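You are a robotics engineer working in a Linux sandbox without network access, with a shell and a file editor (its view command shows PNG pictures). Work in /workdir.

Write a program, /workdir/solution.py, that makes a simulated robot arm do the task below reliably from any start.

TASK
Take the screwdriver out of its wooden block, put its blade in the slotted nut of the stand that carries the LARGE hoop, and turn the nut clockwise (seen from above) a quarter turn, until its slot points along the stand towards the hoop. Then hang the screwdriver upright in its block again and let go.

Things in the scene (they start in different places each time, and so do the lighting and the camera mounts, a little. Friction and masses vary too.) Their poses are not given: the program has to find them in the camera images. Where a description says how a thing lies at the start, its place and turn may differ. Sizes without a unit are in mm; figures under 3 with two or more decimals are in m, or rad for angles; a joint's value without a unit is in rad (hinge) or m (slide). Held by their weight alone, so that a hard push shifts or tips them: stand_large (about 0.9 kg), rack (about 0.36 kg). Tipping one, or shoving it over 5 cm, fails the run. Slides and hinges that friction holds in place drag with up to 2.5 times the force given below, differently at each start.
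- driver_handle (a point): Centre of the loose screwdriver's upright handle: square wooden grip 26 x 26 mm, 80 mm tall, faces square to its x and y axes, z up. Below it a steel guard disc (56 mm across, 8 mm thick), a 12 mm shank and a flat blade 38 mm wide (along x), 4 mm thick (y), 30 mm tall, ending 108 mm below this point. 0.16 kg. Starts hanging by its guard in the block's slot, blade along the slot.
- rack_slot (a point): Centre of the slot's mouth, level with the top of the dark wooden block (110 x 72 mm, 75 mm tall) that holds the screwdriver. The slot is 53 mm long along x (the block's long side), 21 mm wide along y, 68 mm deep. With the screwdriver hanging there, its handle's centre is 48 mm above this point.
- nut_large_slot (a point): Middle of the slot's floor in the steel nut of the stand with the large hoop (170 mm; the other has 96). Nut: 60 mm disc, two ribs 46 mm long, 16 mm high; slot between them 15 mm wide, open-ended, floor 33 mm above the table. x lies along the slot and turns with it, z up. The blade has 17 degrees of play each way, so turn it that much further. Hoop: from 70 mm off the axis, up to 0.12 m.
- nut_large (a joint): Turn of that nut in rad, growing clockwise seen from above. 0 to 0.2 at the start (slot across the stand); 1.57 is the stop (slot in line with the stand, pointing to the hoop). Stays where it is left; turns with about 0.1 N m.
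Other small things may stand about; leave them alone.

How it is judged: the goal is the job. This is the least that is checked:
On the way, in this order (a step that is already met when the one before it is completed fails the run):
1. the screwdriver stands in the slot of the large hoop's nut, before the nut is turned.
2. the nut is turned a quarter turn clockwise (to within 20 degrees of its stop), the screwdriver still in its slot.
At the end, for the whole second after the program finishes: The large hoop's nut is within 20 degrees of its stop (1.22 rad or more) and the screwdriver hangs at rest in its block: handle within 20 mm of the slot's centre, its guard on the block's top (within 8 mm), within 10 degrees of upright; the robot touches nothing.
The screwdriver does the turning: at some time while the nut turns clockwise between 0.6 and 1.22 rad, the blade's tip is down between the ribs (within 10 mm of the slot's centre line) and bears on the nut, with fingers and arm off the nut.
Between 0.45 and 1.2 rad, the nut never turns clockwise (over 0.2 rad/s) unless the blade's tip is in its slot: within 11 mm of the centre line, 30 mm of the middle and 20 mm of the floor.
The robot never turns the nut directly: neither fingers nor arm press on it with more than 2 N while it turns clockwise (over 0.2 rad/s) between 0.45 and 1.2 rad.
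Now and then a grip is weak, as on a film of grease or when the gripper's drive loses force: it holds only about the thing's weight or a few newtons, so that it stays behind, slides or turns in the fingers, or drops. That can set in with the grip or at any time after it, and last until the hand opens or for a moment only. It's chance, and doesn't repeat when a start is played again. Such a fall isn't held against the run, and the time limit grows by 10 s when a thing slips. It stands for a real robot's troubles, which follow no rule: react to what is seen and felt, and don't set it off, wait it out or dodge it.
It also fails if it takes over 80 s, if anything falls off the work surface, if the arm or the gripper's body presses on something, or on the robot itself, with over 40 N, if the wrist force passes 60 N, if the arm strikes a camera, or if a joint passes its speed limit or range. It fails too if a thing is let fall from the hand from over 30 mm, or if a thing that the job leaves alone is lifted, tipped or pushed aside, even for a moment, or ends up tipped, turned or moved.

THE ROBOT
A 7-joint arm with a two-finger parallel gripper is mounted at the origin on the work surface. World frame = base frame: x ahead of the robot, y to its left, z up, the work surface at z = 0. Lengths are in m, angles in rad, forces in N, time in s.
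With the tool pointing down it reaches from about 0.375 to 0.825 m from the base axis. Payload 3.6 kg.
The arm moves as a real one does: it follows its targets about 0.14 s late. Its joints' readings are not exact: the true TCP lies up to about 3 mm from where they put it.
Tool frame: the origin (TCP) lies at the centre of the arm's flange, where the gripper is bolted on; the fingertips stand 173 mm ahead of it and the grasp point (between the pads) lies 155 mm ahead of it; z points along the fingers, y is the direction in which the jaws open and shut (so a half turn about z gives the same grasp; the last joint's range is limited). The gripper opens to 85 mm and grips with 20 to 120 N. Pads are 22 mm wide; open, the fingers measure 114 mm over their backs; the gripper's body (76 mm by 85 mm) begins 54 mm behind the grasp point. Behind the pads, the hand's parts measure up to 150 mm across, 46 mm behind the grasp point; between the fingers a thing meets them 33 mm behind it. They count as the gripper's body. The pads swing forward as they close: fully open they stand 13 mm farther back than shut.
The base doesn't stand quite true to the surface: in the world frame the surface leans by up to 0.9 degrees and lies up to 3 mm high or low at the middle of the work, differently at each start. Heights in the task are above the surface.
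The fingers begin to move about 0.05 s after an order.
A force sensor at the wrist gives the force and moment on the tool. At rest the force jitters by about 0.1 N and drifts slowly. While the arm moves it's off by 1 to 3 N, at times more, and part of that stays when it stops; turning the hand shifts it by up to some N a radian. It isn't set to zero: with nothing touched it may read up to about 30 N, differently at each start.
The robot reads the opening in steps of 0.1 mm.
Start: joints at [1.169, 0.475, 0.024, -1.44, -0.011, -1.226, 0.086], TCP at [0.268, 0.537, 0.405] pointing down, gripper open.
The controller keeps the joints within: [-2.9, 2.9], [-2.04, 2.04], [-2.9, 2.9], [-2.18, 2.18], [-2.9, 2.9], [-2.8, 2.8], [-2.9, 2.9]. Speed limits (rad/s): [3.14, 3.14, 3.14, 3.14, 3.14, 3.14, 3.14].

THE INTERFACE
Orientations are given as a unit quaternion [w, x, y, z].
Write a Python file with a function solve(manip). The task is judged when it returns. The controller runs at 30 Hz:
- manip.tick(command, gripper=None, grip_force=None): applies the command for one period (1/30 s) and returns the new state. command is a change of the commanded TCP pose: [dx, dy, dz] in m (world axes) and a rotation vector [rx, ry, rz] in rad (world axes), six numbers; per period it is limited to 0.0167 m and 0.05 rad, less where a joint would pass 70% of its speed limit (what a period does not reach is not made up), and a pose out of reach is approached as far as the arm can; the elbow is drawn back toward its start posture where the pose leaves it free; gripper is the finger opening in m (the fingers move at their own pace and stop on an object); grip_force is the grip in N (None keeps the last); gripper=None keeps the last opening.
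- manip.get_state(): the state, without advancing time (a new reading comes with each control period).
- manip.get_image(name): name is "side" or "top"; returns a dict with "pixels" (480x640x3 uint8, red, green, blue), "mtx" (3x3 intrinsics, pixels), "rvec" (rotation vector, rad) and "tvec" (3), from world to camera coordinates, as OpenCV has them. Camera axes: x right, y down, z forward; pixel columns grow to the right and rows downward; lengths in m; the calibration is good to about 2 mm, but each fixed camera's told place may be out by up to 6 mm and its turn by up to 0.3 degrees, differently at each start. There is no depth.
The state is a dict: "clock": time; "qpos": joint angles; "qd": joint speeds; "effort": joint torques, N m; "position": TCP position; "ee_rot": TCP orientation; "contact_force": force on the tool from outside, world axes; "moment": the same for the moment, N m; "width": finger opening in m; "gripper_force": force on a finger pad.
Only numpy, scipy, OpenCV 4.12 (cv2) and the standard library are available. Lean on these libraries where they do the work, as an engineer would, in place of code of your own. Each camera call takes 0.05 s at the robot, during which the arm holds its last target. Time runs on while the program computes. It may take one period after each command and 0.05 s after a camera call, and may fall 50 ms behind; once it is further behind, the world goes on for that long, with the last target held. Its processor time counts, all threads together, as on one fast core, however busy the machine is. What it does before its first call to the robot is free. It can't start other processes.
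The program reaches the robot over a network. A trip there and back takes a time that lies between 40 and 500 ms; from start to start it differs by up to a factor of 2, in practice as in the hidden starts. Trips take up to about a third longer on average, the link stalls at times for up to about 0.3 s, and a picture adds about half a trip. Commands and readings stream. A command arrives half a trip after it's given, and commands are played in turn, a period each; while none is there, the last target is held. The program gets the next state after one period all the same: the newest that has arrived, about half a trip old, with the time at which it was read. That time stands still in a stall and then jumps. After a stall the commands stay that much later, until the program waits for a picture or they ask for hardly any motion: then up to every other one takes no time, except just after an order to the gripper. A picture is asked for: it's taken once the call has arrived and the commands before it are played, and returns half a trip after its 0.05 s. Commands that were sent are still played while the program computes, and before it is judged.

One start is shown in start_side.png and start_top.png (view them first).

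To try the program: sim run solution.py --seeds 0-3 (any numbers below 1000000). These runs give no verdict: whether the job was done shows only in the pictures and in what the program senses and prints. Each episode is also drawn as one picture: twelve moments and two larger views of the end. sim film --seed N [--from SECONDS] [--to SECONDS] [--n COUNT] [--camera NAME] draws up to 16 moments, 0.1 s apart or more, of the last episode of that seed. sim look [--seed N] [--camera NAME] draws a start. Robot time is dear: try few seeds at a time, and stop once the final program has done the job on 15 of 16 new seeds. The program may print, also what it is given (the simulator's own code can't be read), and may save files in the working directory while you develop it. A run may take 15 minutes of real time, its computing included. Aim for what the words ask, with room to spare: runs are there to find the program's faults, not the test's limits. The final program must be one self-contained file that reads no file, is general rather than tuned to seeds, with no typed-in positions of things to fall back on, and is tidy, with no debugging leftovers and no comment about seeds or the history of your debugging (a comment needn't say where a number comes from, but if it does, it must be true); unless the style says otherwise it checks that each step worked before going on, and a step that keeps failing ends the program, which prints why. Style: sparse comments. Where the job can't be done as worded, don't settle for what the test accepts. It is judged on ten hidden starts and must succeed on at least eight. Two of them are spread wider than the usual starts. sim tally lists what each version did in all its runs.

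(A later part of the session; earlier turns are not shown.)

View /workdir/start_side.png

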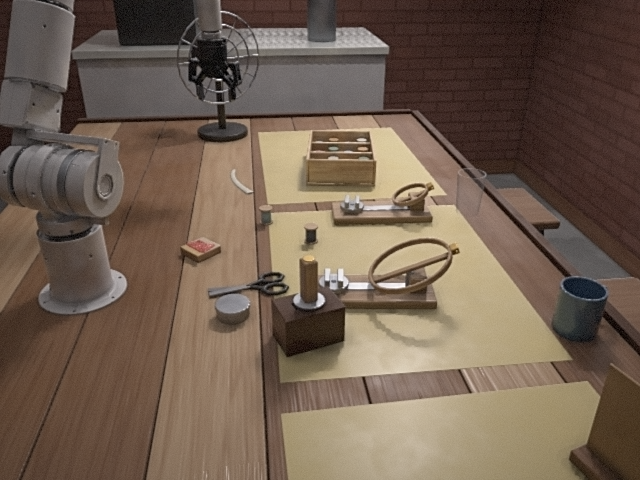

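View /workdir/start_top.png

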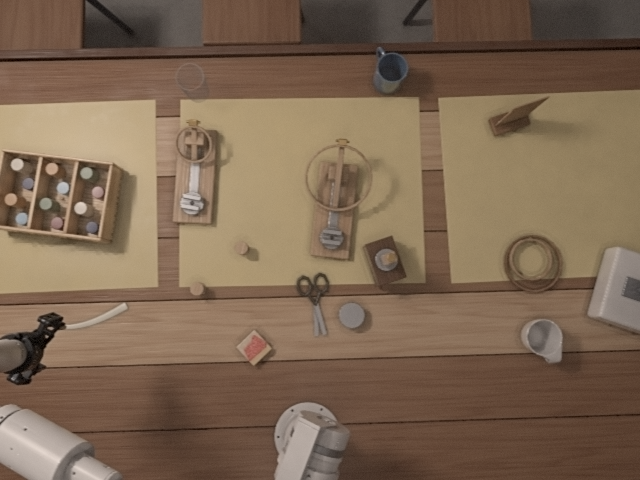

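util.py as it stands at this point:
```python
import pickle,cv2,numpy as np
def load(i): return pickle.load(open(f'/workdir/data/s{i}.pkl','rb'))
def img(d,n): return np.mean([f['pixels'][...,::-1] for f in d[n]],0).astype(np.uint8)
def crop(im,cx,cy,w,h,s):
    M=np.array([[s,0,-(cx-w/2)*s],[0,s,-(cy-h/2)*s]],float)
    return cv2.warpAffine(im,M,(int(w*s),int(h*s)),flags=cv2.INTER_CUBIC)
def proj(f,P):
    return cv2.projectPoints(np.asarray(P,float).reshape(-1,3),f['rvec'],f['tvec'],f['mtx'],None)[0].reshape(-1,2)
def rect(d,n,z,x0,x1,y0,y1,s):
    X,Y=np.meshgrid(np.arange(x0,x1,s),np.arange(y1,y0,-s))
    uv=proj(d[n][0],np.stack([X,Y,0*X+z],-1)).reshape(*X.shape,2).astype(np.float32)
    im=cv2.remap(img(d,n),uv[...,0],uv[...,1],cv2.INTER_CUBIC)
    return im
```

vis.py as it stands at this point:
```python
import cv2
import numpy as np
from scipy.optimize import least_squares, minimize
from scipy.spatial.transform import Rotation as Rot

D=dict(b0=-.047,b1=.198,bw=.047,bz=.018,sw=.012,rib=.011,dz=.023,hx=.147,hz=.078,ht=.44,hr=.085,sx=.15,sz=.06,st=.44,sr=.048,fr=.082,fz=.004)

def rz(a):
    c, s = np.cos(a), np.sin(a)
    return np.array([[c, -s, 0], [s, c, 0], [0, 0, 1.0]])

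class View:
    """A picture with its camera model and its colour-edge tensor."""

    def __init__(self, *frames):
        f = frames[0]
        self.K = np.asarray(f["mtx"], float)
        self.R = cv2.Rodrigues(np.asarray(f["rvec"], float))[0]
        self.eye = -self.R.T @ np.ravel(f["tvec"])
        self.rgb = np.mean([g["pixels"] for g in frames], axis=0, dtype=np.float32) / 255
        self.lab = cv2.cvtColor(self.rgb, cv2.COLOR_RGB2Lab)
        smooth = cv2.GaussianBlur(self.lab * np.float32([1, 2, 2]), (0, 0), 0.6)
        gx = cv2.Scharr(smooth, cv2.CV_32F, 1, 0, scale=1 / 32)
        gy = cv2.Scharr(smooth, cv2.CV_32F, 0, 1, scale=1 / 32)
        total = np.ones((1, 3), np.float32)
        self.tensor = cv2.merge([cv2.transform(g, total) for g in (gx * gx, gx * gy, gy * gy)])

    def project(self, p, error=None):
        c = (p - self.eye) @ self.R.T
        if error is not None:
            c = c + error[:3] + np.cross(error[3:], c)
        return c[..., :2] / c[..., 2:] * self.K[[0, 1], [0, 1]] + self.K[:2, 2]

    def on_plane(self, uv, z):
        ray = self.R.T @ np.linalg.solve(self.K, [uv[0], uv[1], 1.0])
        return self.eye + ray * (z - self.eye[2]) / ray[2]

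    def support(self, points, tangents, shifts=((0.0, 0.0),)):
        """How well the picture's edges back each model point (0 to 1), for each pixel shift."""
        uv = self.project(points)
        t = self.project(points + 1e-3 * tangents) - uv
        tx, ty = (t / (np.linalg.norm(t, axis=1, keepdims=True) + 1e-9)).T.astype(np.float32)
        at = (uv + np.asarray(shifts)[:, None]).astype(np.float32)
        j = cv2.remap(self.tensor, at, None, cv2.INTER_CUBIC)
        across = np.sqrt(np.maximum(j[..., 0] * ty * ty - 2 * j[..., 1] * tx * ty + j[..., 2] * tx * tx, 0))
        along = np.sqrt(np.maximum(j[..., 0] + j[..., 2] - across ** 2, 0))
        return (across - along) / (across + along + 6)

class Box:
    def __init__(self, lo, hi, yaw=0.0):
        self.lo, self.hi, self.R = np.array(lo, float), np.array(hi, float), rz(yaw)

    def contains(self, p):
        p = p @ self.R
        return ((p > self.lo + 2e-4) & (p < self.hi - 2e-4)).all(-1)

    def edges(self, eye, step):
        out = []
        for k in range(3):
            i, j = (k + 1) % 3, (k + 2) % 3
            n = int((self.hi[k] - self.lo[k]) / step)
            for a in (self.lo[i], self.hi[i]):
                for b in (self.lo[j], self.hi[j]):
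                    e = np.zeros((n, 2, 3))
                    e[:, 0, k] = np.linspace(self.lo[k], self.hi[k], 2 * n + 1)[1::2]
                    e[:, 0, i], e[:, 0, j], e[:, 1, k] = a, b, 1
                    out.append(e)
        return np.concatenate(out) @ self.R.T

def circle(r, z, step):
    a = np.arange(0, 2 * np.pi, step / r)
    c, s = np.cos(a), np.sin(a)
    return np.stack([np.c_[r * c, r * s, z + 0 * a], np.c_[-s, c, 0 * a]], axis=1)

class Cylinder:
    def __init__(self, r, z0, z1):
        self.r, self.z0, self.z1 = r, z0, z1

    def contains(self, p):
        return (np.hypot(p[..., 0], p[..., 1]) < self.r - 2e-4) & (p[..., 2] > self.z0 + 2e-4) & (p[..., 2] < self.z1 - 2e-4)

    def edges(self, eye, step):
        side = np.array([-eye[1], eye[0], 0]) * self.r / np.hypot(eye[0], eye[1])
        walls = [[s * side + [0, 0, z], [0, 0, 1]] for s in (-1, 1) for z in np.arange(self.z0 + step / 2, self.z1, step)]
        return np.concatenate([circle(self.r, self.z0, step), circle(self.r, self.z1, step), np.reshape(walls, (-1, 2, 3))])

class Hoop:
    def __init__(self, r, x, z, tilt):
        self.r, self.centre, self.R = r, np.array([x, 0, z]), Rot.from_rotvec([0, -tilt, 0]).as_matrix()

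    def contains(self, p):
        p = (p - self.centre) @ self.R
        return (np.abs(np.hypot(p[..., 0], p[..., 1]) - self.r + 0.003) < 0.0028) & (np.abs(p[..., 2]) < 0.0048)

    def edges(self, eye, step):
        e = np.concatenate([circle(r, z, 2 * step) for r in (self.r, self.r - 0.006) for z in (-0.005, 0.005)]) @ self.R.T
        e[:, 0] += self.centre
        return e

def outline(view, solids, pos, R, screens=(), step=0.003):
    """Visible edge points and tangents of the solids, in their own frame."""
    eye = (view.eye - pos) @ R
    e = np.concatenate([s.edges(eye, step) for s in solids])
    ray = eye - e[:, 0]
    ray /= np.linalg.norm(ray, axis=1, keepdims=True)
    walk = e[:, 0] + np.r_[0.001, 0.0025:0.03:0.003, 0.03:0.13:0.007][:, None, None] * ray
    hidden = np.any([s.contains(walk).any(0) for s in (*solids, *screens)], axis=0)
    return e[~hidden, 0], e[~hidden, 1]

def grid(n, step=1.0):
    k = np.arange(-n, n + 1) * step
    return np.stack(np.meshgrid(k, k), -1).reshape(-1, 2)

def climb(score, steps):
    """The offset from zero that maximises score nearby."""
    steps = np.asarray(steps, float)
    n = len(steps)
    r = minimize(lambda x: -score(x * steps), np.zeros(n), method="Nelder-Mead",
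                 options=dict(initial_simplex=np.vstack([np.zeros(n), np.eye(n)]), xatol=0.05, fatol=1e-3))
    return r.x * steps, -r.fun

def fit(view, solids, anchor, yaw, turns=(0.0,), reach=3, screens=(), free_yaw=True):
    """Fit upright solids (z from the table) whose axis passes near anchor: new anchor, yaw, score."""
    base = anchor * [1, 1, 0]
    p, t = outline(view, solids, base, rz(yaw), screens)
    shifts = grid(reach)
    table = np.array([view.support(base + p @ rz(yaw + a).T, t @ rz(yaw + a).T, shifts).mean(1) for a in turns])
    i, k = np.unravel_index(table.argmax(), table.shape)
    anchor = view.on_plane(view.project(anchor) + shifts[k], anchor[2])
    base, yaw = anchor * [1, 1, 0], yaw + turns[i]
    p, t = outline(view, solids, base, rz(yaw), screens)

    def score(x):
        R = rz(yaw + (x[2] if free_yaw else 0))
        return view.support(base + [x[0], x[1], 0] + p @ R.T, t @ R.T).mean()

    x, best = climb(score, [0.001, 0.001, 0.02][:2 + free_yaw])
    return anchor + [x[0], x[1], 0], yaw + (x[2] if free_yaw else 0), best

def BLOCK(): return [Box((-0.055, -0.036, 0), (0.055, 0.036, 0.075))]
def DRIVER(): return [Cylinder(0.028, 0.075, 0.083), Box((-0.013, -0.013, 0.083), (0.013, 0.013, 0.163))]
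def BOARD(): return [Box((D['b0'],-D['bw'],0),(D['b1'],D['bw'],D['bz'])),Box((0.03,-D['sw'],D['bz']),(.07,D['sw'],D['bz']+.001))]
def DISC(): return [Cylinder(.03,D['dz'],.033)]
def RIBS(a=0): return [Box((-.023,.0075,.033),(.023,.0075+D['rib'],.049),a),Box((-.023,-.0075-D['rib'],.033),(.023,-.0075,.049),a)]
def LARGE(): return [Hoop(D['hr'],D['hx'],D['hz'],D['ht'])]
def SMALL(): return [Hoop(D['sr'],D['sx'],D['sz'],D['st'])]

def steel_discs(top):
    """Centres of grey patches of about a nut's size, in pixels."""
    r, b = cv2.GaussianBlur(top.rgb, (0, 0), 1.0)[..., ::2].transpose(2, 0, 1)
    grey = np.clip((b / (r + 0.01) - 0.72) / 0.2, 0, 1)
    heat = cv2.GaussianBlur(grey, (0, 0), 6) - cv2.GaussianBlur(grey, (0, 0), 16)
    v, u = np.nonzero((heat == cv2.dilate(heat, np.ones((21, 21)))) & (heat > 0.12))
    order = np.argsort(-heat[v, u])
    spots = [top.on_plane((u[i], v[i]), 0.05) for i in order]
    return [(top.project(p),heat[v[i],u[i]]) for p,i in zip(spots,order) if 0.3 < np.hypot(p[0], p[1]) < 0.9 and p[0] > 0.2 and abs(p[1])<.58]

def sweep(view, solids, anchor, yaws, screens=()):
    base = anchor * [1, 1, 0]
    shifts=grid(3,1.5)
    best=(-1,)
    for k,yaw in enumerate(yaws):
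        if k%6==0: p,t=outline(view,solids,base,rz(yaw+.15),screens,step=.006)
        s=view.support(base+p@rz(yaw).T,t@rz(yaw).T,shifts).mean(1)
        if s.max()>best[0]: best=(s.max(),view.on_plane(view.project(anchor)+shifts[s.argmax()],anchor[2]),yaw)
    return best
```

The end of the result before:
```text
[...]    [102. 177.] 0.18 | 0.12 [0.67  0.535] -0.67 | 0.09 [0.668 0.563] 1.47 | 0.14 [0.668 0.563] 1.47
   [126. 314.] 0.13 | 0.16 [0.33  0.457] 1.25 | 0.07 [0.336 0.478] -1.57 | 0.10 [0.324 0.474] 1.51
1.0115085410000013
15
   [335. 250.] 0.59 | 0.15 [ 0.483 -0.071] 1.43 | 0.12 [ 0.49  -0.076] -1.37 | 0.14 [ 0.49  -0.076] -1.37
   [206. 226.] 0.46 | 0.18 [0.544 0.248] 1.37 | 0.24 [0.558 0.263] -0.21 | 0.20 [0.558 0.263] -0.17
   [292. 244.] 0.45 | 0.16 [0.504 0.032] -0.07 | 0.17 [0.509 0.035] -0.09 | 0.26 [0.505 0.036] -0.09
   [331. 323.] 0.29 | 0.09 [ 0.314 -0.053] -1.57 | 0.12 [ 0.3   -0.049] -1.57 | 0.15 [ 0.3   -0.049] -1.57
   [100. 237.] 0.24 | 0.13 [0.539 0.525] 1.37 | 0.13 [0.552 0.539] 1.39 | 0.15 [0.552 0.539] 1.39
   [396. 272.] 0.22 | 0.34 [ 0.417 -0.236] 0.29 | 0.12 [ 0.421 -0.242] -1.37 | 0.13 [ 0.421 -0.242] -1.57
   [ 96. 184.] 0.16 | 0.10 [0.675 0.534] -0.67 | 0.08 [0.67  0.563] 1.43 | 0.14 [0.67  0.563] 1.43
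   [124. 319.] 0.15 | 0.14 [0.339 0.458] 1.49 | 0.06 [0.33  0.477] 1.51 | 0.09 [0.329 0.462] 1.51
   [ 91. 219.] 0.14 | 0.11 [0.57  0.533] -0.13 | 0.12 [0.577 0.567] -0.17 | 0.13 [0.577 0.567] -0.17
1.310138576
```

```bash
cd /workdir; cat > t2.py <<'E'
from vis import *
import vis
from util import load
S=[]
for i in range(16):
    d=load(i);top=View(*d['top']);side=View(*d['side'])
    c=[sweep(top,BOARD()+DISC()+SMALL(),top.on_plane(uv,.033),np.arange(-.6,.6,.04))+sweep(top,BOARD()+DISC()+LARGE(),top.on_plane(uv,.033),np.arange(-.6,.6,.04)) for uv,h in steel_discs(top)[:5]]
    c.sort(key=lambda q:-max(q[0],q[3]));c=c[:2];c.sort(key=lambda q:q[0]-q[3])
    for big,q in zip((1,0),c):
        for v in (top,side): S.append([v,big,q[4 if big else 1],q[5 if big else 2],-1.57-.1])
def model(s): return BOARD()+DISC()+RIBS(s[4])+(LARGE() if s[1] else SMALL())
def total(sel=lambda s:1):
    r=[]
    for s in S:
        if not sel(s): continue
        b=s[2]*[1,1,0];R=rz(s[3]);p,t=outline(s[0],model(s),b,R)
        r.append(s[0].support(b+p@R.T,t@R.T).mean())
    return np.mean(r)
for it in range(4):
    for s in S:
        s[2],s[3],_=fit(s[0],model(s),s[2],s[3],reach=6 if it==0 else 1)
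        _,y,_=fit(s[0],RIBS(),s[2],s[3]-1.67,turns=np.arange(-.2,.21,.05),reach=0);s[4]=y-s[3]
    print(total())
    for k in 'b0 b1 bw bz sw rib dz hx hz ht hr sx sz st sr'.split():
        st=(.02 if k in('ht','st') else .001)*(2 if it==0 else 1 if it==1 else .5);v0=D[k];r=[]
        vals=v0+st*np.arange(-3,4) if it<2 else v0+st*np.arange(-2,3)
        for v in vals:
            D[k]=v;r.append(total((lambda s:s[1]) if k[0]=='h' else (lambda s:not s[1]) if k in('sx','sz','st','sr') else lambda s:1))
        D[k]=vals[np.argmax(r)]
    print({k:round(float(v),4) for k,v in D.items()},flush=True)
from util import crop
ims=[]
for s in S[12:16]+S[20:24]:
    b=s[2]*[1,1,0];R=rz(s[3]);p,t=outline(s[0],model(s),b,R);uv=s[0].project(b+p@R.T);c=(uv.max(0)+uv.min(0))/2
    im=crop((s[0].rgb[...,::-1]*255).astype(np.uint8),*c,210,130,4)
    for u in (uv-c+[105,65])*4: cv2.circle(im,tuple(u.round().astype(int)),1,(0,255,0),-1)
    ims.append(im)
cv2.imwrite('z.png',np.vstack([np.hstack(ims[i:i+2]) for i in (0,2,4,6)]))
for k in range(0,len(S),2): print(k//4,S[k][1],np.round([S[k][3],S[k+1][3]-S[k][3],-1.571-S[k][4],-1.571-S[k+1][4]],3),((S[k+1][2]-S[k][2])*1000).round(1))
E
time python3 t2.py
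```

View /workdir/z.png

```text
0.27819875
{'b0': -0.047, 'b1': 0.2, 'bw': 0.049, 'bz': 0.018, 'sw': 0.01, 'rib': 0.011, 'dz': 0.029, 'hx': 0.147, 'hz': 0.076, 'ht': 0.4, 'hr': 0.085, 'sx': 0.148, 'sz': 0.06, 'st': 0.4, 'sr': 0.048, 'fr': 0.082, 'fz': 0.004}
0.29378098
{'b0': -0.048, 'b1': 0.199, 'bw': 0.049, 'bz': 0.018, 'sw': 0.01, 'rib': 0.01, 'dz': 0.029, 'hx': 0.147, 'hz': 0.075, 'ht': 0.4, 'hr': 0.085, 'sx': 0.148, 'sz': 0.059, 'st': 0.38, 'sr': 0.048, 'fr': 0.082, 'fz': 0.004}
0.29874638
{'b0': -0.048, 'b1': 0.199, 'bw': 0.049, 'bz': 0.018, 'sw': 0.01, 'rib': 0.01, 'dz': 0.0295, 'hx': 0.147, 'hz': 0.074, 'ht': 0.39, 'hr': 0.0845, 'sx': 0.1475, 'sz': 0.059, 'st': 0.39, 'sr': 0.048, 'fr': 0.082, 'fz': 0.004}
0.30078346
{'b0': -0.0485, 'b1': 0.199, 'bw': 0.049, 'bz': 0.018, 'sw': 0.01, 'rib': 0.01, 'dz': 0.0295, 'hx': 0.147, 'hz': 0.0735, 'ht': 0.39, 'hr': 0.0845, 'sx': 0.1475, 'sz': 0.0585, 'st': 0.39, 'sr': 0.048, 'fr': 0.082, 'fz': 0.004}
0 1 [-0.199 -0.015  0.127  0.057] [-3.  -3.3  0. ]
0 0 [0.262 0.003 0.045 0.072] [-3.3 -6.3  0. ]
1 1 [ 0.182 -0.025  0.074  0.057] [  1.7 -16.9   0. ]
1 0 [-0.086 -0.009  0.061  0.053] [  1.3 -18.8   0. ]
2 1 [-0.167 -0.012  0.112  0.108] [1.9 5.3 0. ]
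2 0 [0.021 0.003 0.117 0.088] [2.3 0.3 0. ]
3 1 [0.034 0.004 0.152 0.16 ] [ 3.6 -0.9  0. ]
3 0 [-0.403  0.017  0.169  0.147] [ 2.5 -4.   0. ]
4 1 [-0.168 -0.046  0.207  0.088] [ 3.7 -2.1  0. ]
4 0 [-0.004 -0.002  0.003  0.023] [ 7.6 -4.8  0. ]
5 1 [-0.089 -0.024  0.134  0.085] [-1.1  2.4  0. ]
5 0 [-0.224 -0.003  0.204  0.038] [-1.6 14.2  0. ]
6 1 [-0.047 -0.024  0.174  0.11 ] [ 2.9 13.7  0. ]
6 0 [ 0.11  -0.017  0.101  0.082] [ 2.8 12.4  0. ]
7 1 [-0.116 -0.     0.164  0.15 ] [-5.9  6.   0. ]
7 0 [0.332 0.02  0.122 0.156] [-4.9 -1.2  0. ]
8 1 [ 0.112 -0.034  0.12   0.113] [  0.5 -11.8   0. ]
8 0 [-0.281 -0.008  0.12   0.067] [ 0.4 -8.1  0. ]
9 1 [ 0.099 -0.018  0.073  0.087] [-13.3  -7.7   0. ]
9 0 [ 0.275 -0.012  0.138  0.154] [-10.7  -2.5   0. ]
10 1 [-0.142 -0.019  0.161  0.104] [4.7 5.4 0. ]
10 0 [ 0.127 -0.018  0.017  0.016] [4.  5.2 0. ]
11 1 [-0.184  0.025  0.106  0.061] [ 4.4 -5.3  0. ]
11 0 [0.068 0.013 0.161 0.187] [7.  4.4 0. ]
12 1 [-0.125  0.018  0.235  0.172] [-7.6 -3.3  0. ]
12 0 [-0.283  0.018  0.054  0.026] [-3.1  2.8  0. ]
13 1 [-0.109 -0.035  0.041  0.009] [-9.5 -8.1  0. ]
13 0 [ 0.06  -0.032  0.167  0.143] [-8.3 -5.5  0. ]
14 1 [ 0.167 -0.006  0.192  0.2  ] [-4.6 -6.6  0. ]
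14 0 [-0.195  0.03   0.068  0.058] [ -5.  -11.2   0. ]
15 1 [-0.185 -0.001  0.062  0.012] [ 0.3 -5.7  0. ]
15 0 [-0.076 -0.006  0.107  0.077] [ 0.1 -6.   0. ]

real	1m13.049s
user	1m13.528s
sys	0m0.244s
```

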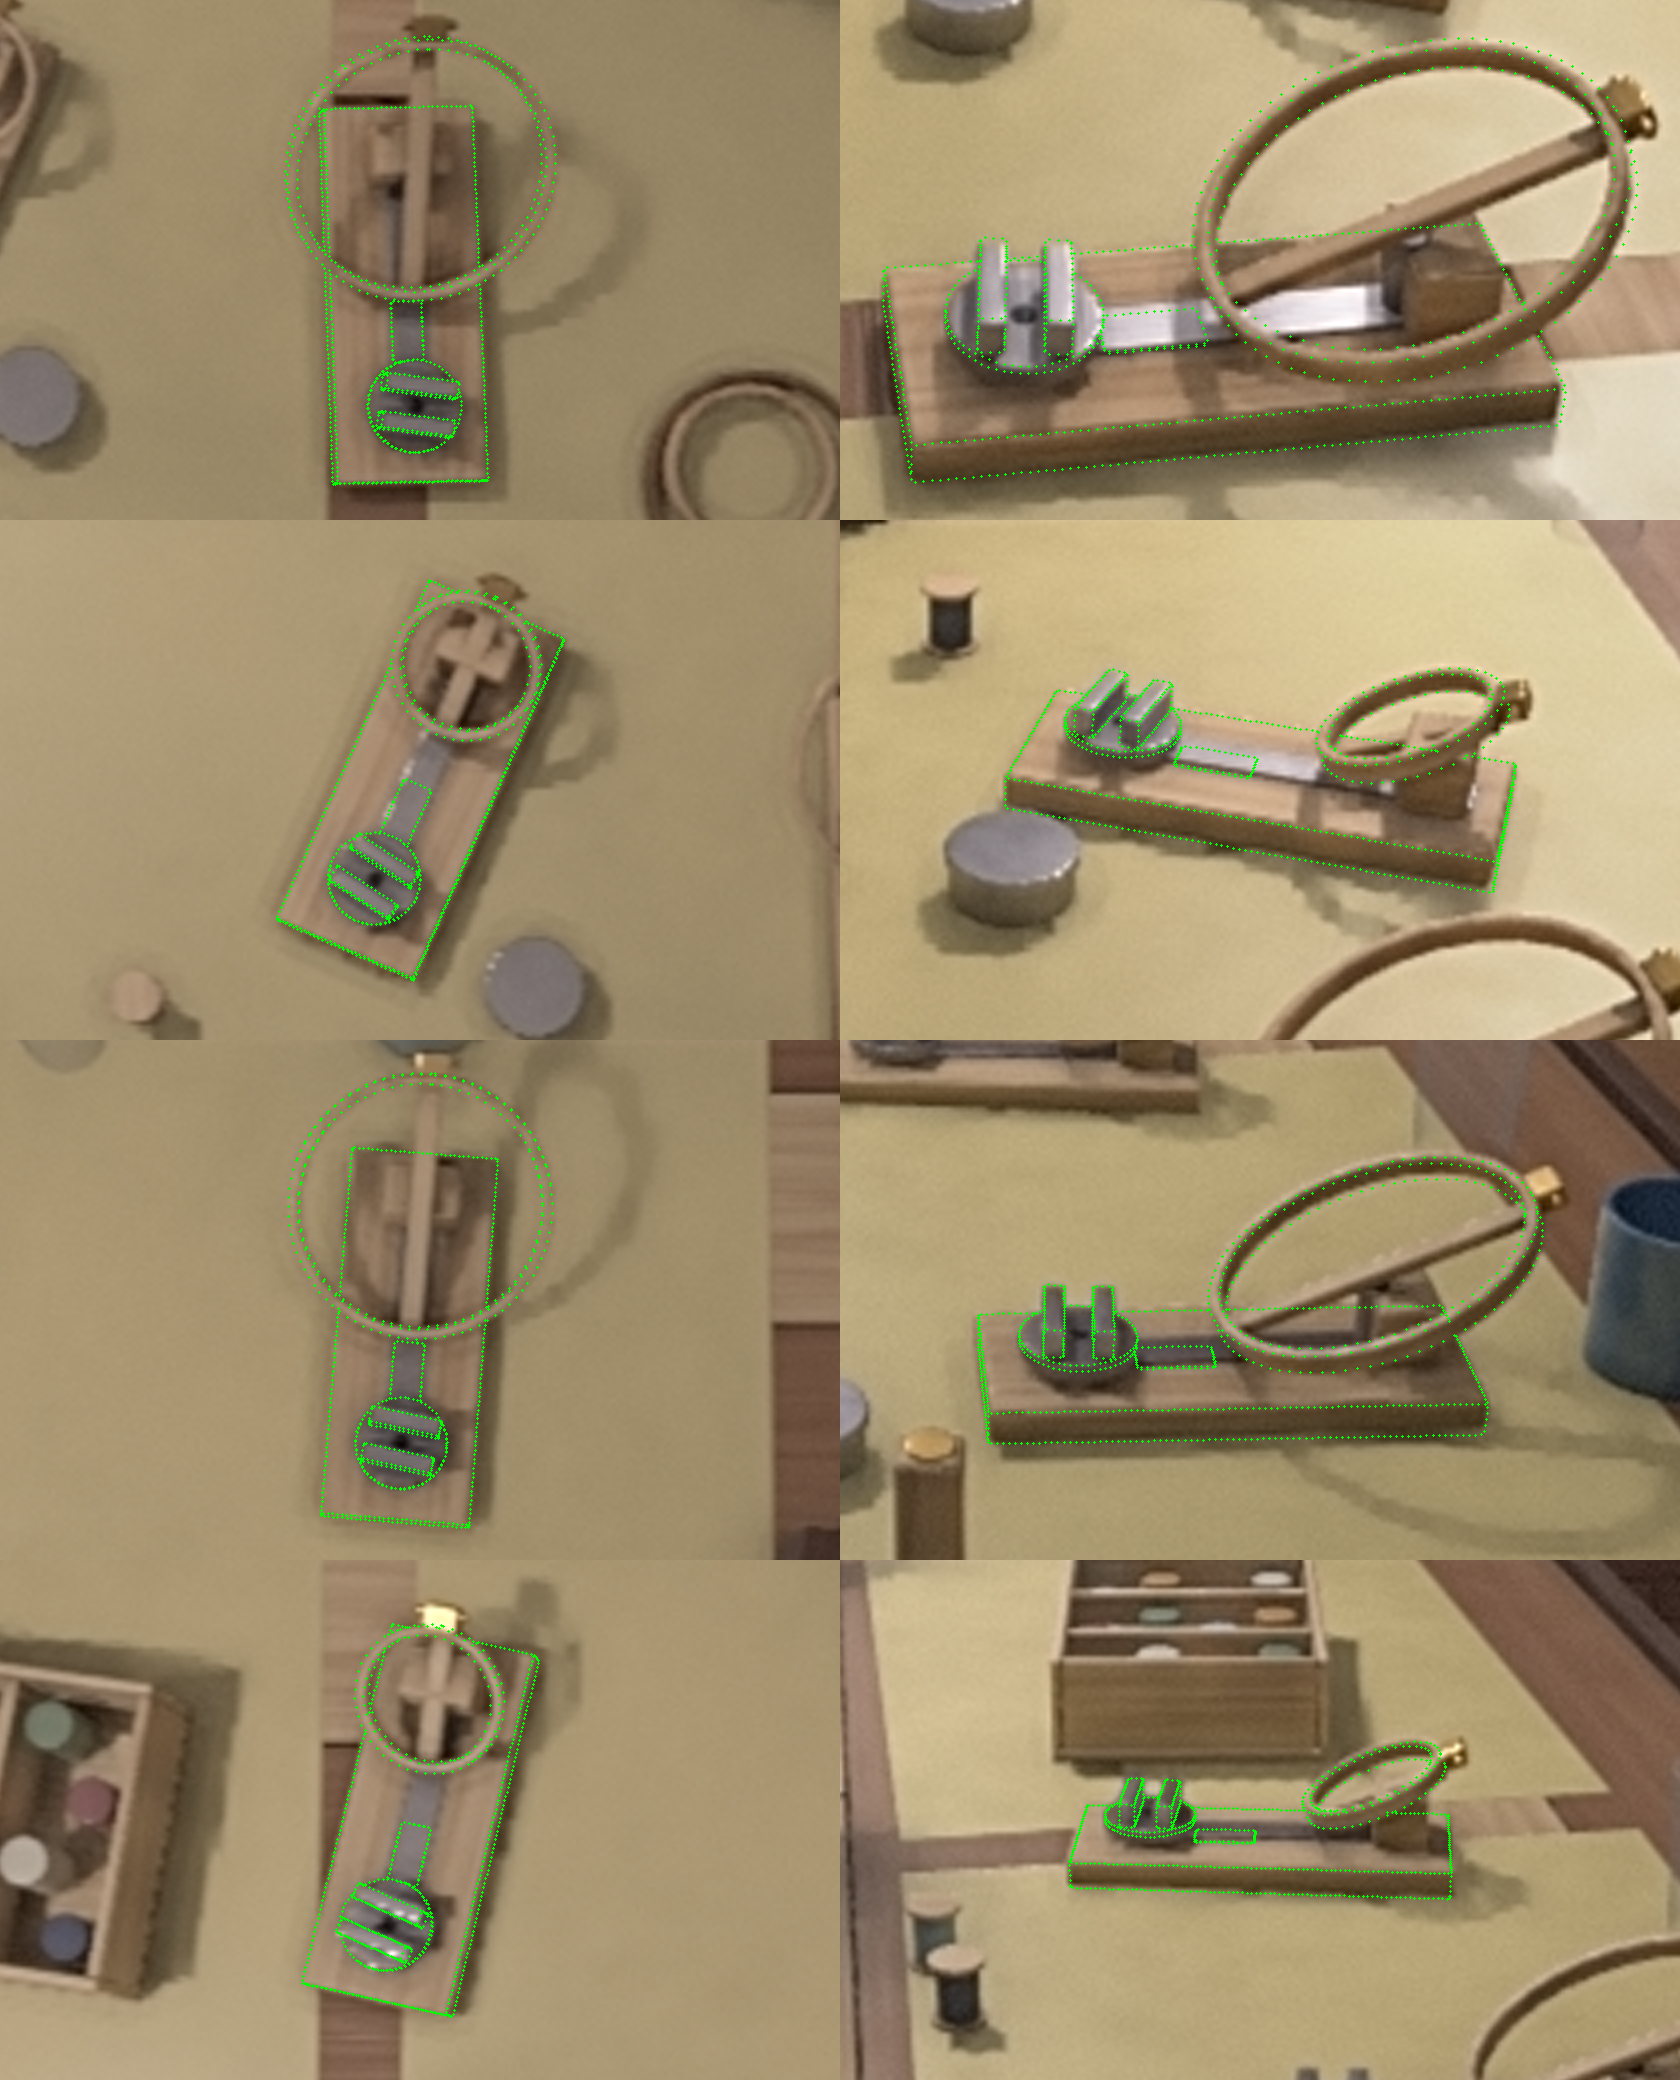

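```bash
cd /workdir; python3 - <<'E'
s=open('vis.py').read()
head=s[:s.index('def BLOCK()')]
head=head.replace(head[head.index('D=dict'):head.index('def rz')],'')
open('p_vis.py','w').write(head)
E
cat > p_scene.py <<'E'
BLOCK = [Box((-0.055, -0.036, 0), (0.055, 0.036, 0.075))]
HANGING = [Cylinder(0.028, 0.075, 0.083), Box((-0.013, -0.013, 0.083), (0.013, 0.013, 0.163))]
BOARD = [Box((-0.0485, -0.049, 0), (0.199, 0.049, 0.018)), Cylinder(0.03, 0.024, 0.033)]
LARGE_HOOP = [Hoop(0.085, 0.147, 0.0735, 0.39)]
SMALL_HOOP = [Hoop(0.048, 0.1475, 0.0585, 0.39)]
FLANGE_RADIUS, FLANGE_Z = 0.082, 0.004
BLOCK_TOP, SLOT_FLOOR, RIB_TOP = 0.075, 0.033, 0.049

class Failure(Exception):
    pass

def ribs(yaw=0.0):
    return [Box((-0.023, y, SLOT_FLOOR), (0.023, y + 0.01, RIB_TOP), yaw) for y in (0.0075, -0.0175)]

def peaks(top, heat, z, count):
    v, u = np.nonzero(heat == cv2.dilate(heat, np.ones((21, 21))))
    spots = [top.on_plane((u[i], v[i]), z) for i in np.argsort(-heat[v, u])[:60]]
    return [p for p in spots if 0.3 < np.hypot(p[0], p[1]) < 0.88 and p[0] > 0.15][:count]

def blob(image, inner, outer):
    return cv2.GaussianBlur(image, (0, 0), inner) - cv2.GaussianBlur(image, (0, 0), outer)

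def sweep(view, solids, anchor, yaws, shifts):
    """Coarse search over yaw and pixel shifts: score, anchor, yaw."""
    base, best = anchor * [1, 1, 0], (-1.0,)
    for part in np.array_split(yaws, max(1, round(np.ptp(yaws) / 0.6))):
        p, t = outline(view, solids, base, rz(part.mean()), step=0.006)
        for yaw in part:
            s = view.support(base + p @ rz(yaw).T, t @ rz(yaw).T, shifts).mean(1)
            if s.max() > best[0]:
                best = s.max(), view.on_plane(view.project(anchor) + shifts[s.argmax()], anchor[2]), yaw
    return best

def greyness(view):
    return np.clip((view.rgb[..., 2] / (view.rgb[..., 0] + 0.01) - 0.72) / 0.2, 0, 1)

def find_stands(top, side):
    """Rough (nut position, yaw) of the large hoop's stand and of the other one."""
    found = []
    for spot in peaks(top, blob(greyness(top), 6, 16), SLOT_FLOOR, 8):
        score, at, yaw = sweep(top, BOARD, spot, np.arange(-np.pi, np.pi, 0.05), grid(2, 1.5))
        found.append((score + sweep(side, BOARD, at, np.array([yaw]), grid(4, 1.5))[0], at, yaw))
    found.sort(key=lambda f: -f[0])
    if len(found) < 2 or found[1][0] < 0.25:
        raise Failure("the two stands are not in the pictures")
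    stands = [f[1:] for f in found[:2]]
    size = [sum(sweep(v, LARGE_HOOP, at, np.array([yaw]), grid(5))[0] - sweep(v, SMALL_HOOP, at, np.array([yaw]), grid(5))[0]
                for v in (top, side)) for at, yaw in stands]
    print('stands',[round(float(f[0]),2) for f in found],np.round(size,2))
    return stands if size[0] > size[1] else stands[::-1]

def find_block(top, side):
    """Rough position and yaw of the block with the screwdriver in it."""
    blue = np.log(top.rgb[..., 2] + 0.02)
    ring = np.zeros((41, 41), np.float32)
    radius = np.hypot(*grid(20).T).reshape(41, 41)
    for lo, hi, sign in ((5, 11, 1), (12.5, 16, -1)):
        band = (radius > lo) & (radius < hi)
        ring[band] = sign / band.sum()
    dark = -blob(np.log(top.rgb[..., 1] + 0.02), 12, 30)
    found = []
    for spot in peaks(top, cv2.filter2D(blue, -1, ring) + 2 * dark, 0.083, 5):
        score, at, yaw = sweep(top, BLOCK + HANGING, spot, np.arange(-np.pi / 2, np.pi / 2, 0.07), grid(3, 1.5))
        found.append((score + sweep(side, BLOCK + HANGING, at, np.array([yaw]), grid(4, 1.5))[0], at, yaw))
    print('block',[round(float(f[0]),2) for f in found])
    score, at, yaw = max(found, key=lambda f: f[0], default=(0, None, None))
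    if score < 0.35:
        raise Failure("the block with the screwdriver is not in the pictures")
    return at, yaw

def find_flange(view):
    """Pixel of the centre of the robot's base flange, from its near rim."""
    rim = circle(FLANGE_RADIUS, FLANGE_Z, 0.003)
    p, t = rim[rim[:, 0, :2] @ view.eye[:2] > -0.02 * np.hypot(*view.eye[:2])].transpose(1, 0, 2)
    shifts = grid(7, 1.0)
    start = shifts[view.support(p, t, shifts).mean(1).argmax()]
    shift, score = climb(lambda x: view.support(p, t, [start + x]).mean(), [0.5, 0.5])
    return view.project(np.array([0, 0, FLANGE_Z])) + start + shift, score

class Scene:
    """Joint estimate of the things' places, the table's lean and the errors of cameras and arm."""

    def __init__(self, views):
        self.value, self.prior, self.terms = {}, {}, {}
        self.views = views
        for name, view in views.items():
            self.unknown(name, np.zeros(6), [0.0035] * 3 + [0.0025] * 3)
            self.sight("flange", name, find_flange(view)[0], lambda v: np.array([0, 0, FLANGE_Z]), 0.6)
        self.unknown("table", np.zeros(3), [0.002, 0.007, 0.007])
        top, side = views["top"], views["side"]

        large, small = find_stands(top, side)
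        self.stand_yaw = self.locate("nut", BOARD + LARGE_HOOP, *large)
        self.locate("other nut", BOARD + SMALL_HOOP, *small)
        at, yaw = find_block(top, side)
        self.block_yaw = self.locate("block", BLOCK, np.r_[at[:2], BLOCK_TOP], yaw, HANGING)
        self.locate("guard", HANGING, at, self.block_yaw, free_yaw=False)
        self.solve()

    def unknown(self, name, value, sigma):
        self.value[name] = np.array(value, float)
        self.prior[name] = np.array(value, float), np.asarray(sigma)

    def sight(self, key, camera, uv, point, sigma=0.4):
        view = self.views[camera]
        self.terms[key, camera] = lambda v: (view.project(point(v), v[camera]) - uv) / sigma

    def locate(self, name, solids, at, yaw, screens=(), free_yaw=True):
        self.unknown(name, at[:2], 0.05)
        yaws = {}
        for camera, view in self.views.items():
            found, yaws[camera], score = fit(view, solids, at, yaw, reach=3 if camera == "top" else 8, screens=screens, free_yaw=free_yaw)
            print('   ',name,camera,found.round(4),'%.3f %.2f'%(yaws[camera],score))
            self.sight(name, camera, view.project(found), lambda v: self.place(name, at[2], v))
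        return yaws["top"]

    def place(self, name, height, value=None):
        value = value or self.value
        x, y = value[name]
        return np.array([x, y, height + value["table"] @ [1, x - 0.55, y]])

    def solve(self):
        names = list(self.value)
        cuts = np.cumsum([len(self.value[n]) for n in names])[:-1]
        mean = np.concatenate([self.prior[n][0] for n in names])
        sigma = np.concatenate([np.broadcast_to(self.prior[n][1], len(self.value[n])) for n in names])

        def residuals(x):
            value = dict(zip(names, np.split(mean + x * sigma, cuts)))
            return np.concatenate([x] + [term(value) for term in self.terms.values()])

        x = (np.concatenate([self.value[n] for n in names]) - mean) / sigma
        x = least_squares(residuals, x, loss="soft_l1", f_scale=2.5, ftol=1e-4, max_nfev=15).x
        self.value = dict(zip(names, np.split(mean + x * sigma, cuts)))
E
cat > t3.py <<'E'
exec(open('p_vis.py').read()+open('p_scene.py').read())
from util import load
import time
np.set_printoptions(suppress=True,linewidth=150)
F=[]
for i in range(16):
    d=load(i);t0=time.process_time();print('==',i)
    sc=Scene({n:View(*d[n]) for n in('top','side')})
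    print('%.2fs'%(time.process_time()-t0),np.concatenate([t(sc.value) for t in sc.terms.values()]).round(1))
    print({k:(sc.value[k]*1000).round(1) for k in('top','side','table')},((sc.value['guard']-sc.value['block'])@rz(sc.block_yaw)[:2,:2]*1000).round(1))
    F.append(np.concatenate([np.r_[find_flange(v)[0]-v.project(np.array([0,0,FLANGE_Z])),find_flange(v)[1]] for v in sc.views.values()]))
print(np.round(F,2),np.mean(F,0),np.std(F,0))
V=[View(*load(i)[n]) for i in range(16) for n in('top','side')]
for FLANGE_RADIUS in np.arange(.079,.0855,.001): print(FLANGE_RADIUS,np.mean([find_flange(v)[1] for v in V[::2]]),np.mean([find_flange(v)[1] for v in V[1::2]]))
E
python3 t3.py
```

```text
== 0
stands [0.64, 0.58, 0.46, 0.33, 0.33, 0.25, 0.19, 0.13] [ 0.45 -0.75]
    nut top [0.4837 0.118  0.033 ] -0.200 0.31
    nut side [0.4805 0.1132 0.033 ] -0.207 0.37
    other nut top [ 0.5591 -0.2662  0.033 ] 0.263 0.32
    other nut side [ 0.5558 -0.272   0.033 ] 0.264 0.35
block [0.62, 0.17, 0.2, 0.32, 0.16]
    block top [0.4386 0.3473 0.075 ] -0.408 0.37
    block side [0.4342 0.3505 0.075 ] -0.382 0.36
    guard top [0.4354 0.3513 0.083 ] -0.408 0.34
    guard side [0.4319 0.3484 0.083 ] -0.408 0.28
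0.68s [-0.2 -0.3 -0.1  0.5  0.3 -0.2 -0.2 -0.6  0.1 -0.1 -0.  -0.1 -0.4  0.5  0.6  1.2  0.2 -0.1 -0.1 -0.7]
{'top': array([-1.3, -0.4, -0.2,  0. , -0.9,  0.4]), 'side': array([-1.2,  0. , -0.1,  0.3, -1.4,  1. ]), 'table': array([-1.5,  0. ,  4.1])} [-3.8  2. ]
== 1
stands [0.6, 0.52, 0.44, 0.31, 0.29, 0.24, 0.15, 0.15] [-0.75  0.35]
    nut top [ 0.5622 -0.3486  0.033 ] 0.182 0.29
    nut side [ 0.5638 -0.3649  0.033 ] 0.159 0.34
    other nut top [ 0.5791 -0.0443  0.033 ] -0.088 0.35
    other nut side [ 0.5799 -0.0644  0.033 ] -0.089 0.35
block [0.16, 0.24, 0.14, 0.64, 0.22]
    block top [0.4347 0.3895 0.075 ] 0.024 0.35
    block side [0.4377 0.3704 0.075 ] -0.001 0.42
    guard top [0.4376 0.39   0.083 ] 0.024 0.35
    guard side [0.4411 0.3682 0.083 ] 0.024 0.27
0.63s [-0.2  0.2  0.4  1.  -0.1 -0.4 -0.2  0.1  0.5  0.3  0.1 -0.9 -0.1  0.   0.1  0.4  0.1 -0.2 -0.3 -0.4]
{'top': array([-3.9,  1.3,  0.5, -0.7, -2.9, -0.4]), 'side': array([ 0.5,  0.7, -1. , -0.8,  0. ,  3.2]), 'table': array([-3.7, -1.3, -0.3])} [3.2 0.2]
== 2
stands [0.64, 0.55, 0.39, 0.23, 0.21, 0.17, 0.12, 0.07] [-0.79  0.35]
    nut top [0.3852 0.32   0.033 ] -0.168 0.34
    nut side [0.388  0.3231 0.033 ] -0.156 0.28
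    other nut top [ 0.5344 -0.2451  0.033 ] 0.023 0.33
    other nut side [ 0.5363 -0.2453  0.033 ] 0.028 0.39
block [0.17, 0.1, 0.83, 0.17, 0.11]
    block top [ 0.5213 -0.0584  0.075 ] -0.266 0.39
    block side [ 0.5245 -0.0565  0.075 ] -0.255 0.56
    guard top [ 0.5229 -0.059   0.083 ] -0.266 0.35
    guard side [ 0.525  -0.0581  0.083 ] -0.266 0.47
0.58s [-0.1 -0.1 -0.5  0.6  0.1  0.2  0.2 -0.2  0.2  0.1  0.  -0.2 -0.1 -0.4 -0.3  0.3  0.1  0.3  0.2 -0.2]
{'top': array([-1.4, -1.7,  0.1,  1.2, -1.1,  0.1]), 'side': array([ 2.8, -1.9,  2. ,  1.2,  2.1,  1.2]), 'table': array([-1.2,  1.2,  0.7])} [ 1.2 -0.5]
== 3
stands [0.65, 0.54, 0.35, 0.35, 0.29, 0.21, 0.14, 0.07] [-0.64  0.53]
    nut top [ 0.4649 -0.3713  0.033 ] 0.033 0.29
    nut side [ 0.468  -0.3702  0.033 ] 0.024 0.32
    other nut top [ 0.5376 -0.0171  0.033 ] -0.402 0.36
    other nut side [ 0.54   -0.0213  0.033 ] -0.382 0.35
block [0.21, 0.08, 0.18, 0.59, 0.16]
    block top [0.3732 0.3441 0.075 ] 0.018 0.29
    block side [0.3784 0.3337 0.075 ] 0.011 0.41
    guard top [0.3739 0.347  0.083 ] 0.018 0.33
    guard side [0.3773 0.3249 0.083 ] 0.018 0.22
0.59s [-0.5 -0.2 -0.4  0.9  0.1 -0.2 -0.1 -0.1 -0.   0.2  0.2 -0.  -0.4 -0.4 -0.3  1.3  0.6  0.5  0.4 -2.4]
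{'top': array([ 0.7, -0.4, -0.8,  0.2,  0.4, -0.1]), 'side': array([ 2.5, -0.4,  2.9, -0.7,  1.5,  1.1]), 'table': array([-2.6,  4.7, -7. ])} [-0.1  1.9]
== 4
stands [0.67, 0.63, 0.49, 0.33, 0.21, 0.18, 0.18, 0.15] [ 0.03 -0.77]
    nut top [ 0.4209 -0.1402  0.033 ] 1.551 0.20
    nut side [ 0.4262 -0.1478  0.033 ] 1.562 0.24
    other nut top [ 0.54   -0.2914  0.033 ] -0.004 0.37
    other nut side [ 0.5482 -0.2968  0.033 ] -0.004 0.35
block [0.64, 0.23, 0.12, 0.32, 0.13]
    block top [0.6909 0.0953 0.075 ] -0.011 0.43
    block side [0.6955 0.0929 0.075 ] -0.032 0.46
    guard top [0.6935 0.0981 0.083 ] -0.011 0.36
    guard side [0.6967 0.0897 0.083 ] -0.011 0.24
0.59s [-0.3  0.7  0.8  0.8  0.5 -0.1 -0.2 -0.6 -0.1 -1.5 -0.8  0.4 -0.5  0.3  0.3  1.   0.5  0.4  0.2 -1.4]
{'top': array([-1.4,  3.1,  1.5, -1.7, -1.1,  2.4]), 'side': array([ 1.8, -1.1, -2.1, -0.3, -1.9,  0.6]), 'table': array([-2.4,  2.5, -1.5])} [2.5 1.7]
== 5
stands [0.63, 0.56, 0.43, 0.34, 0.31, 0.23, 0.13, 0.09] [-0.57  0.39]
    nut top [ 0.5882 -0.0687  0.033 ] -0.093 0.25
    nut side [ 0.5872 -0.0675  0.033 ] -0.096 0.35
    other nut top [0.5491 0.3263 0.033 ] -0.222 0.35
    other nut side [0.5471 0.3391 0.033 ] -0.220 0.34
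block [0.15, 0.62, 0.19, 0.23, 0.16]
    block top [ 0.4652 -0.3483  0.075 ] -0.199 0.29
    block side [ 0.4649 -0.3543  0.075 ] -0.213 0.52
    guard top [ 0.4699 -0.348   0.083 ] -0.199 0.35
    guard side [ 0.469 -0.354  0.083] -0.199 0.42
0.60s [-0.4  0.6  0.6  0.9 -0.   0.1  0.1  0.  -0.   0.3  0.3 -0.1  0.2 -0.6 -0.4 -0.1  0.2 -0.2 -0.1 -0.1]
{'top': array([-1.4,  0.7,  2.4,  0.1, -1.1,  1.5]), 'side': array([ 0.1, -2.3, -2.6,  1.9, -2.4,  1.5]), 'table': array([-2.1,  2. ,  8.7])} [4.2 1.2]
== 6
stands [0.58, 0.53, 0.52, 0.19, 0.18, 0.14, 0.1, 0.07] [-0.14 -0.53]
    nut top [ 0.3964 -0.2649  0.033 ] 1.563 0.16
    nut side [ 0.3975 -0.2569  0.033 ] 1.566 0.18
    other nut top [0.5632 0.2899 0.033 ] 0.107 0.31
    other nut side [0.5655 0.2998 0.033 ] 0.084 0.27
block [0.22, 0.64, 0.15, 0.17, 0.13]
    block top [ 0.5169 -0.2075  0.075 ] 0.291 0.37
    block side [ 0.5177 -0.1964  0.075 ] 0.272 0.50
    guard top [ 0.5192 -0.2054  0.083 ] 0.291 0.32
    guard side [ 0.5193 -0.1985  0.083 ] 0.291 0.24
0.63s [-0.4 -0.2 -0.1  0.8  0.3 -0.5 -0.3 -0.2  0.1 -0.1 -0.1 -0.3 -0.9  0.2  0.3  1.2  0.7  0.4  0.2 -1. ]
{'top': array([ 1.2, -0.3, -1.2, -0.1,  0.8, -0.9]), 'side': array([-0.1, -2.9,  2. ,  1.5,  0.5,  1.9]), 'table': array([-1.4,  2. , -1.2])} [ 2.1 -0. ]
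== 7
stands [0.59, 0.57, 0.35, 0.34, 0.24, 0.19, 0.12, 0.07] [ 0.35 -0.57]
    nut top [ 0.669  -0.0351  0.033 ] -0.121 0.31
    nut side [ 0.6644 -0.0301  0.033 ] -0.108 0.33
    other nut top [ 0.4738 -0.2976  0.033 ] 0.331 0.34
    other nut side [ 0.4693 -0.2992  0.033 ] 0.354 0.31
block [0.67, 0.21, 0.24, 0.09, 0.27]
    block top [0.4378 0.3123 0.075 ] -0.176 0.38
    block side [0.434  0.3278 0.075 ] -0.165 0.44
    guard top [0.4383 0.3124 0.083 ] -0.176 0.38
    guard side [0.4329 0.3169 0.083 ] -0.176 0.26
0.63s [-0.5  0.2  0.2  0.7 -0.2  0.3  0.3  0.2  0.4 -0.3 -0.3 -0.4 -0.5 -0.3 -0.1  1.6  0.5  0.3  0.1 -1.9]
{'top': array([ 0.7, -1.4,  1.1,  1.3,  0.4, -0. ]), 'side': array([-0.6, -1.3, -0.5,  1.3, -1. ,  1.2]), 'table': array([-1.8,  4.7,  6.4])} [ 0.1 -1. ]
== 8
stands [0.57, 0.54, 0.47, 0.29, 0.26, 0.22, 0.21, 0.18] [-0.65  0.32]
    nut top [0.5024 0.3219 0.033 ] 0.110 0.29
    nut side [0.5037 0.309  0.033 ] 0.082 0.26
    other nut top [0.475  0.0231 0.033 ] -0.281 0.33
    other nut side [0.4757 0.014  0.033 ] -0.281 0.30
block [0.63, 0.15, 0.17, 0.21, 0.2]
    block top [ 0.5522 -0.3432  0.075 ] -0.185 0.33
    block side [ 0.5533 -0.3477  0.075 ] -0.195 0.41
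    guard top [ 0.5506 -0.3416  0.083 ] -0.185 0.35
    guard side [ 0.5507 -0.3473  0.083 ] -0.185 0.32
0.63s [-0.5  0.3  0.3  0.6  0.1 -0.1 -0.1 -0.2  0.2  0.1  0.1 -0.3 -0.2 -0.5 -0.3  0.3  0.3  0.2  0.1 -0.3]
{'top': array([ 0.2,  0.5,  1. , -0. ,  0. , -0.6]), 'side': array([ 0.9,  0.8, -0.9, -1.2,  0.1,  1.4]), 'table': array([-2.2,  1.5, -3.2])} [-2.4  0.6]
== 9
stands [0.65, 0.56, 0.55, 0.28, 0.24, 0.21, 0.12, 0.06] [-0.09  0.45]
    nut top [0.5527 0.042  0.033 ] 0.099 0.29
    nut side [0.5386 0.0342 0.033 ] 0.085 0.34
    other nut top [ 0.4338 -0.1114  0.033 ] -1.594 0.27
    other nut side [ 0.4225 -0.1171  0.033 ] -1.580 0.25
block [0.6, 0.18, 0.21, 0.17, 0.36]
    block top [0.5926 0.2147 0.075 ] -0.360 0.47
    block side [0.581  0.2041 0.075 ] -0.290 0.45
    guard top [0.5978 0.2151 0.083 ] -0.360 0.33
    guard side [0.5833 0.2017 0.083 ] -0.360 0.21
0.65s [-0.  -0.   0.1  1.1 -0.1  0.9  0.7 -0.1  0.1 -0.4 -0.3 -0.1  0.  -0.8 -0.7  0.2  0.2  0.6  0.5 -0.9]
{'top': array([-2.7, -3. , -1. ,  2.2, -1.9,  0.2]), 'side': array([-3.5, -1. ,  1.7, -0.2, -2.2,  3. ]), 'table': array([-2.6, -0.6, -5. ])} [3.6 1.5]
== 10
stands [0.56, 0.55, 0.33, 0.27, 0.26, 0.25, 0.23, 0.12] [ 0.43 -0.72]
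    nut top [ 0.5592 -0.0608  0.033 ] -0.146 0.26
    nut side [ 0.5631 -0.0566  0.033 ] -0.153 0.34
    other nut top [ 0.5312 -0.2958  0.033 ] 0.129 0.37
    other nut side [ 0.5355 -0.2892  0.033 ] 0.104 0.28
block [0.13, 0.14, 0.13, 0.51, 0.15]
    block top [0.5567 0.2841 0.075 ] -0.130 0.29
    block side [0.5612 0.2989 0.075 ] -0.153 0.38
    guard top [0.5603 0.285  0.083 ] -0.130 0.34
    guard side [0.5627 0.2974 0.083 ] -0.130 0.13
0.62s [-0.1 -0.3 -0.1  1.   1.  -0.3 -0.3 -1.6 -0.5 -0.2 -0.1  0.6 -0.2 -0.2 -0.1  0.7  0.   0.7  0.7 -0.3]
{'top': array([-1.8,  1.3, -1.1, -1.3, -1.2,  1.1]), 'side': array([-0. , -4.6,  1. ,  2.3, -1. ,  2.2]), 'table': array([-1.6, -1.3, -0.6])} [2.5 1. ]
== 11
stands [0.57, 0.56, 0.29, 0.26, 0.21, 0.2, 0.16, 0.16] [-0.75  0.3 ]
    nut top [0.3861 0.3933 0.033 ] -0.185 0.32
    nut side [0.3905 0.3871 0.033 ] -0.153 0.25
    other nut top [ 0.6038 -0.0133  0.033 ] 0.071 0.36
    other nut side [ 0.6113 -0.0086  0.033 ] 0.082 0.31
block [0.2, 0.2, 0.57, 0.13, 0.21]
    block top [ 0.5189 -0.2952  0.075 ] 0.014 0.30
    block side [ 0.5258 -0.2906  0.075 ] 0.013 0.44
    guard top [ 0.517  -0.2973  0.083 ] 0.014 0.36
    guard side [ 0.5228 -0.2948  0.083 ] 0.014 0.28
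0.58s [-0.8  0.3  0.6  1.1  0.3  0.3  0.3 -1.  -0.3 -0.5 -0.4  0.6 -0.3 -0.5 -0.3  0.4  0.6  0.2  0.1 -0.7]
{'top': array([ 1.3,  3.1,  1.5, -2.1,  0.7,  0. ]), 'side': array([ 0.5, -2.4, -2.3,  0.1, -0.9,  1.1]), 'table': array([-2.8,  8.1, -6.6])} [-2.6 -3. ]
== 12
stands [0.63, 0.55, 0.46, 0.35, 0.34, 0.33, 0.23, 0.2] [-0.67  0.32]
    nut top [0.6033 0.1234 0.033 ] -0.130 0.26
    nut side [0.5933 0.1203 0.033 ] -0.107 0.29
    other nut top [ 0.5131 -0.2874  0.033 ] -0.285 0.36
    other nut side [ 0.5107 -0.2809  0.033 ] -0.293 0.30
block [0.61, 0.17, 0.31, 0.12, 0.15]
    block top [0.515  0.3627 0.075 ] 0.020 0.33
    block side [0.5054 0.3561 0.075 ] 0.024 0.39
    guard top [0.513  0.3625 0.083 ] 0.020 0.38
    guard side [0.5042 0.3533 0.083 ] 0.020 0.20
0.60s [ 0.9  0.2  0.1 -0.6  0.1  1.2  1.  -0.7 -0.5 -0.9 -0.5  0.6 -0.2  0.1  0.1  0.6  0.1 -0.4 -0.4 -0.2]
{'top': array([-1.9, -0.8, -1.4,  0.9, -1.2,  4. ]), 'side': array([-1.2, -0.8,  1.3, -0.7, -2.8, -1.9]), 'table': array([  2.2,  -3. , -11.3])} [-1.5 -0.5]
== 13
stands [0.64, 0.59, 0.37, 0.36, 0.29, 0.25, 0.18, 0.16] [ 0.43 -0.75]
    nut top [0.6102 0.1378 0.033 ] -0.104 0.30
    nut side [0.5996 0.1279 0.033 ] -0.132 0.36
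    other nut top [ 0.468  -0.2756  0.033 ] 0.063 0.33
    other nut side [ 0.4592 -0.2834  0.033 ] 0.052 0.34
block [0.15, 0.54, 0.19, 0.12, 0.2]
    block top [0.5966 0.3668 0.075 ] 0.242 0.29
    block side [0.5886 0.36   0.075 ] 0.219 0.35
    guard top [0.5955 0.3691 0.083 ] 0.242 0.35
    guard side [0.5871 0.3594 0.083 ] 0.242 0.18
0.62s [-0.2  0.4  0.2  1.3  0.2  0.7  0.6 -0.7  0.1 -0.3 -0.2 -0.1 -0.2 -0.2 -0.2  0.5  0.2 -0.1 -0.2 -0.4]
{'top': array([-3.3, -2.7,  0.6,  2.4, -2.5, -0.1]), 'side': array([-1.3, -1.5,  0.1,  0.6, -1.2,  3.8]), 'table': array([-3.2, -0.6, -0.4])} [-0.6  2.3]
== 14
stands [0.61, 0.6, 0.47, 0.24, 0.24, 0.21, 0.17, 0.14] [-0.54  0.58]
    nut top [ 0.6222 -0.2901  0.033 ] 0.165 0.33
    nut side [ 0.6185 -0.2967  0.033 ] 0.166 0.32
    other nut top [ 0.5731 -0.0074  0.033 ] -0.206 0.27
    other nut side [ 0.5677 -0.0207  0.033 ] -0.161 0.39
block [0.59, 0.1, 0.2, 0.14, 0.21]
    block top [0.604  0.3223 0.075 ] -0.340 0.33
    block side [0.5978 0.3084 0.075 ] -0.322 0.43
    guard top [0.603  0.3228 0.083 ] -0.340 0.35
    guard side [0.5946 0.3012 0.083 ] -0.340 0.18
0.58s [-0.   0.2  0.3  0.2 -0.3 -0.3 -0.2  0.4  0.5 -0.1 -0.1 -0.9 -0.4 -0.1 -0.1  1.4  0.3  0.4  0.4 -1.2]
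{'top': array([-1.5, -0.4,  0.4,  0.4, -1. ,  1.1]), 'side': array([-0.8,  1.5, -0.7, -1.7, -1.6, -0.1]), 'table': array([-1.1,  1.1, -4.6])} [-1.4 -0.8]
== 15
stands [0.65, 0.54, 0.44, 0.31, 0.28, 0.18, 0.14, 0.12] [-0.52  0.34]
    nut top [0.5588 0.2603 0.033 ] -0.184 0.26
    nut side [0.5585 0.2544 0.033 ] -0.185 0.31
    other nut top [0.5075 0.0352 0.033 ] -0.077 0.32
    other nut side [0.5071 0.0265 0.033 ] -0.062 0.34
block [0.61, 0.18, 0.19, 0.1, 0.12]
    block top [ 0.4137 -0.2347  0.075 ] 0.268 0.35
    block side [ 0.4138 -0.2455  0.075 ] 0.293 0.40
    guard top [ 0.4187 -0.2375  0.083 ] 0.268 0.41
    guard side [ 0.4187 -0.2509  0.083 ] 0.268 0.27
0.58s [-0.6 -0.2 -0.1  1.1  0.   0.3  0.2 -0.1  0.   0.1  0.1 -0.1 -0.3 -0.1 -0.1  0.4  0.7 -0.1 -0.1 -0.9]
{'top': array([-0.6,  0. ,  0. ,  0. , -0.4, -0.3]), 'side': array([ 0.6,  0.6,  0.7,  0.4, -0.1,  2.2]), 'table': array([-4.1,  4.3,  7.5])} [ 3.8 -5. ]
[[-0.96  0.05  0.51 -1.53 -0.71  0.63]
 [-2.96  0.78  0.52 -0.39 -0.52  0.62]
 [-1.15 -1.39  0.52  3.53 -2.49  0.57]
 [ 0.82 -0.06  0.54  3.04 -0.72  0.57]
 [-1.44  1.62  0.44 -1.4  -0.88  0.62]
 [-1.18 -0.47  0.52 -2.47 -2.88  0.58]
 [ 1.32  0.25  0.43  0.74 -3.41  0.61]
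 [ 0.77 -1.72  0.55 -1.19 -2.06  0.55]
 [ 0.51 -0.14  0.48  0.1   0.36  0.62]
 [-2.17 -2.39  0.53 -3.08 -1.82  0.6 ]
 [-1.55  1.67  0.5  -0.51 -4.86  0.6 ]
 [ 1.4   2.11  0.48 -1.29 -2.02  0.61]
 [-2.81 -0.83  0.54 -2.19  0.86  0.59]
 [-2.59 -2.84  0.52 -1.71 -2.73  0.59]
 [-1.38 -0.64  0.57 -1.86  1.63  0.58]
 [-0.04  0.11  0.53  0.36 -1.22  0.58]] [-0.83833873 -0.24288818  0.51295666 -0.61585218 -1.46720406  0.59591131] [1.41630802 1.36072959 0.0365781  1.78361649 1.61038808 0.02118206]
0.079 0.46729132160544395 0.4924870878458023
0.08 0.4859322514384985 0.5211611296981573
0.081 0.5027839131653309 0.5634235441684723
0.082 0.5129566621035337 0.5959113091230392
0.083 0.5193289145827293 0.607578232884407
0.084 0.5202137045562267 0.6004644148051739
0.085 0.5190564878284931 0.5728111118078232
```

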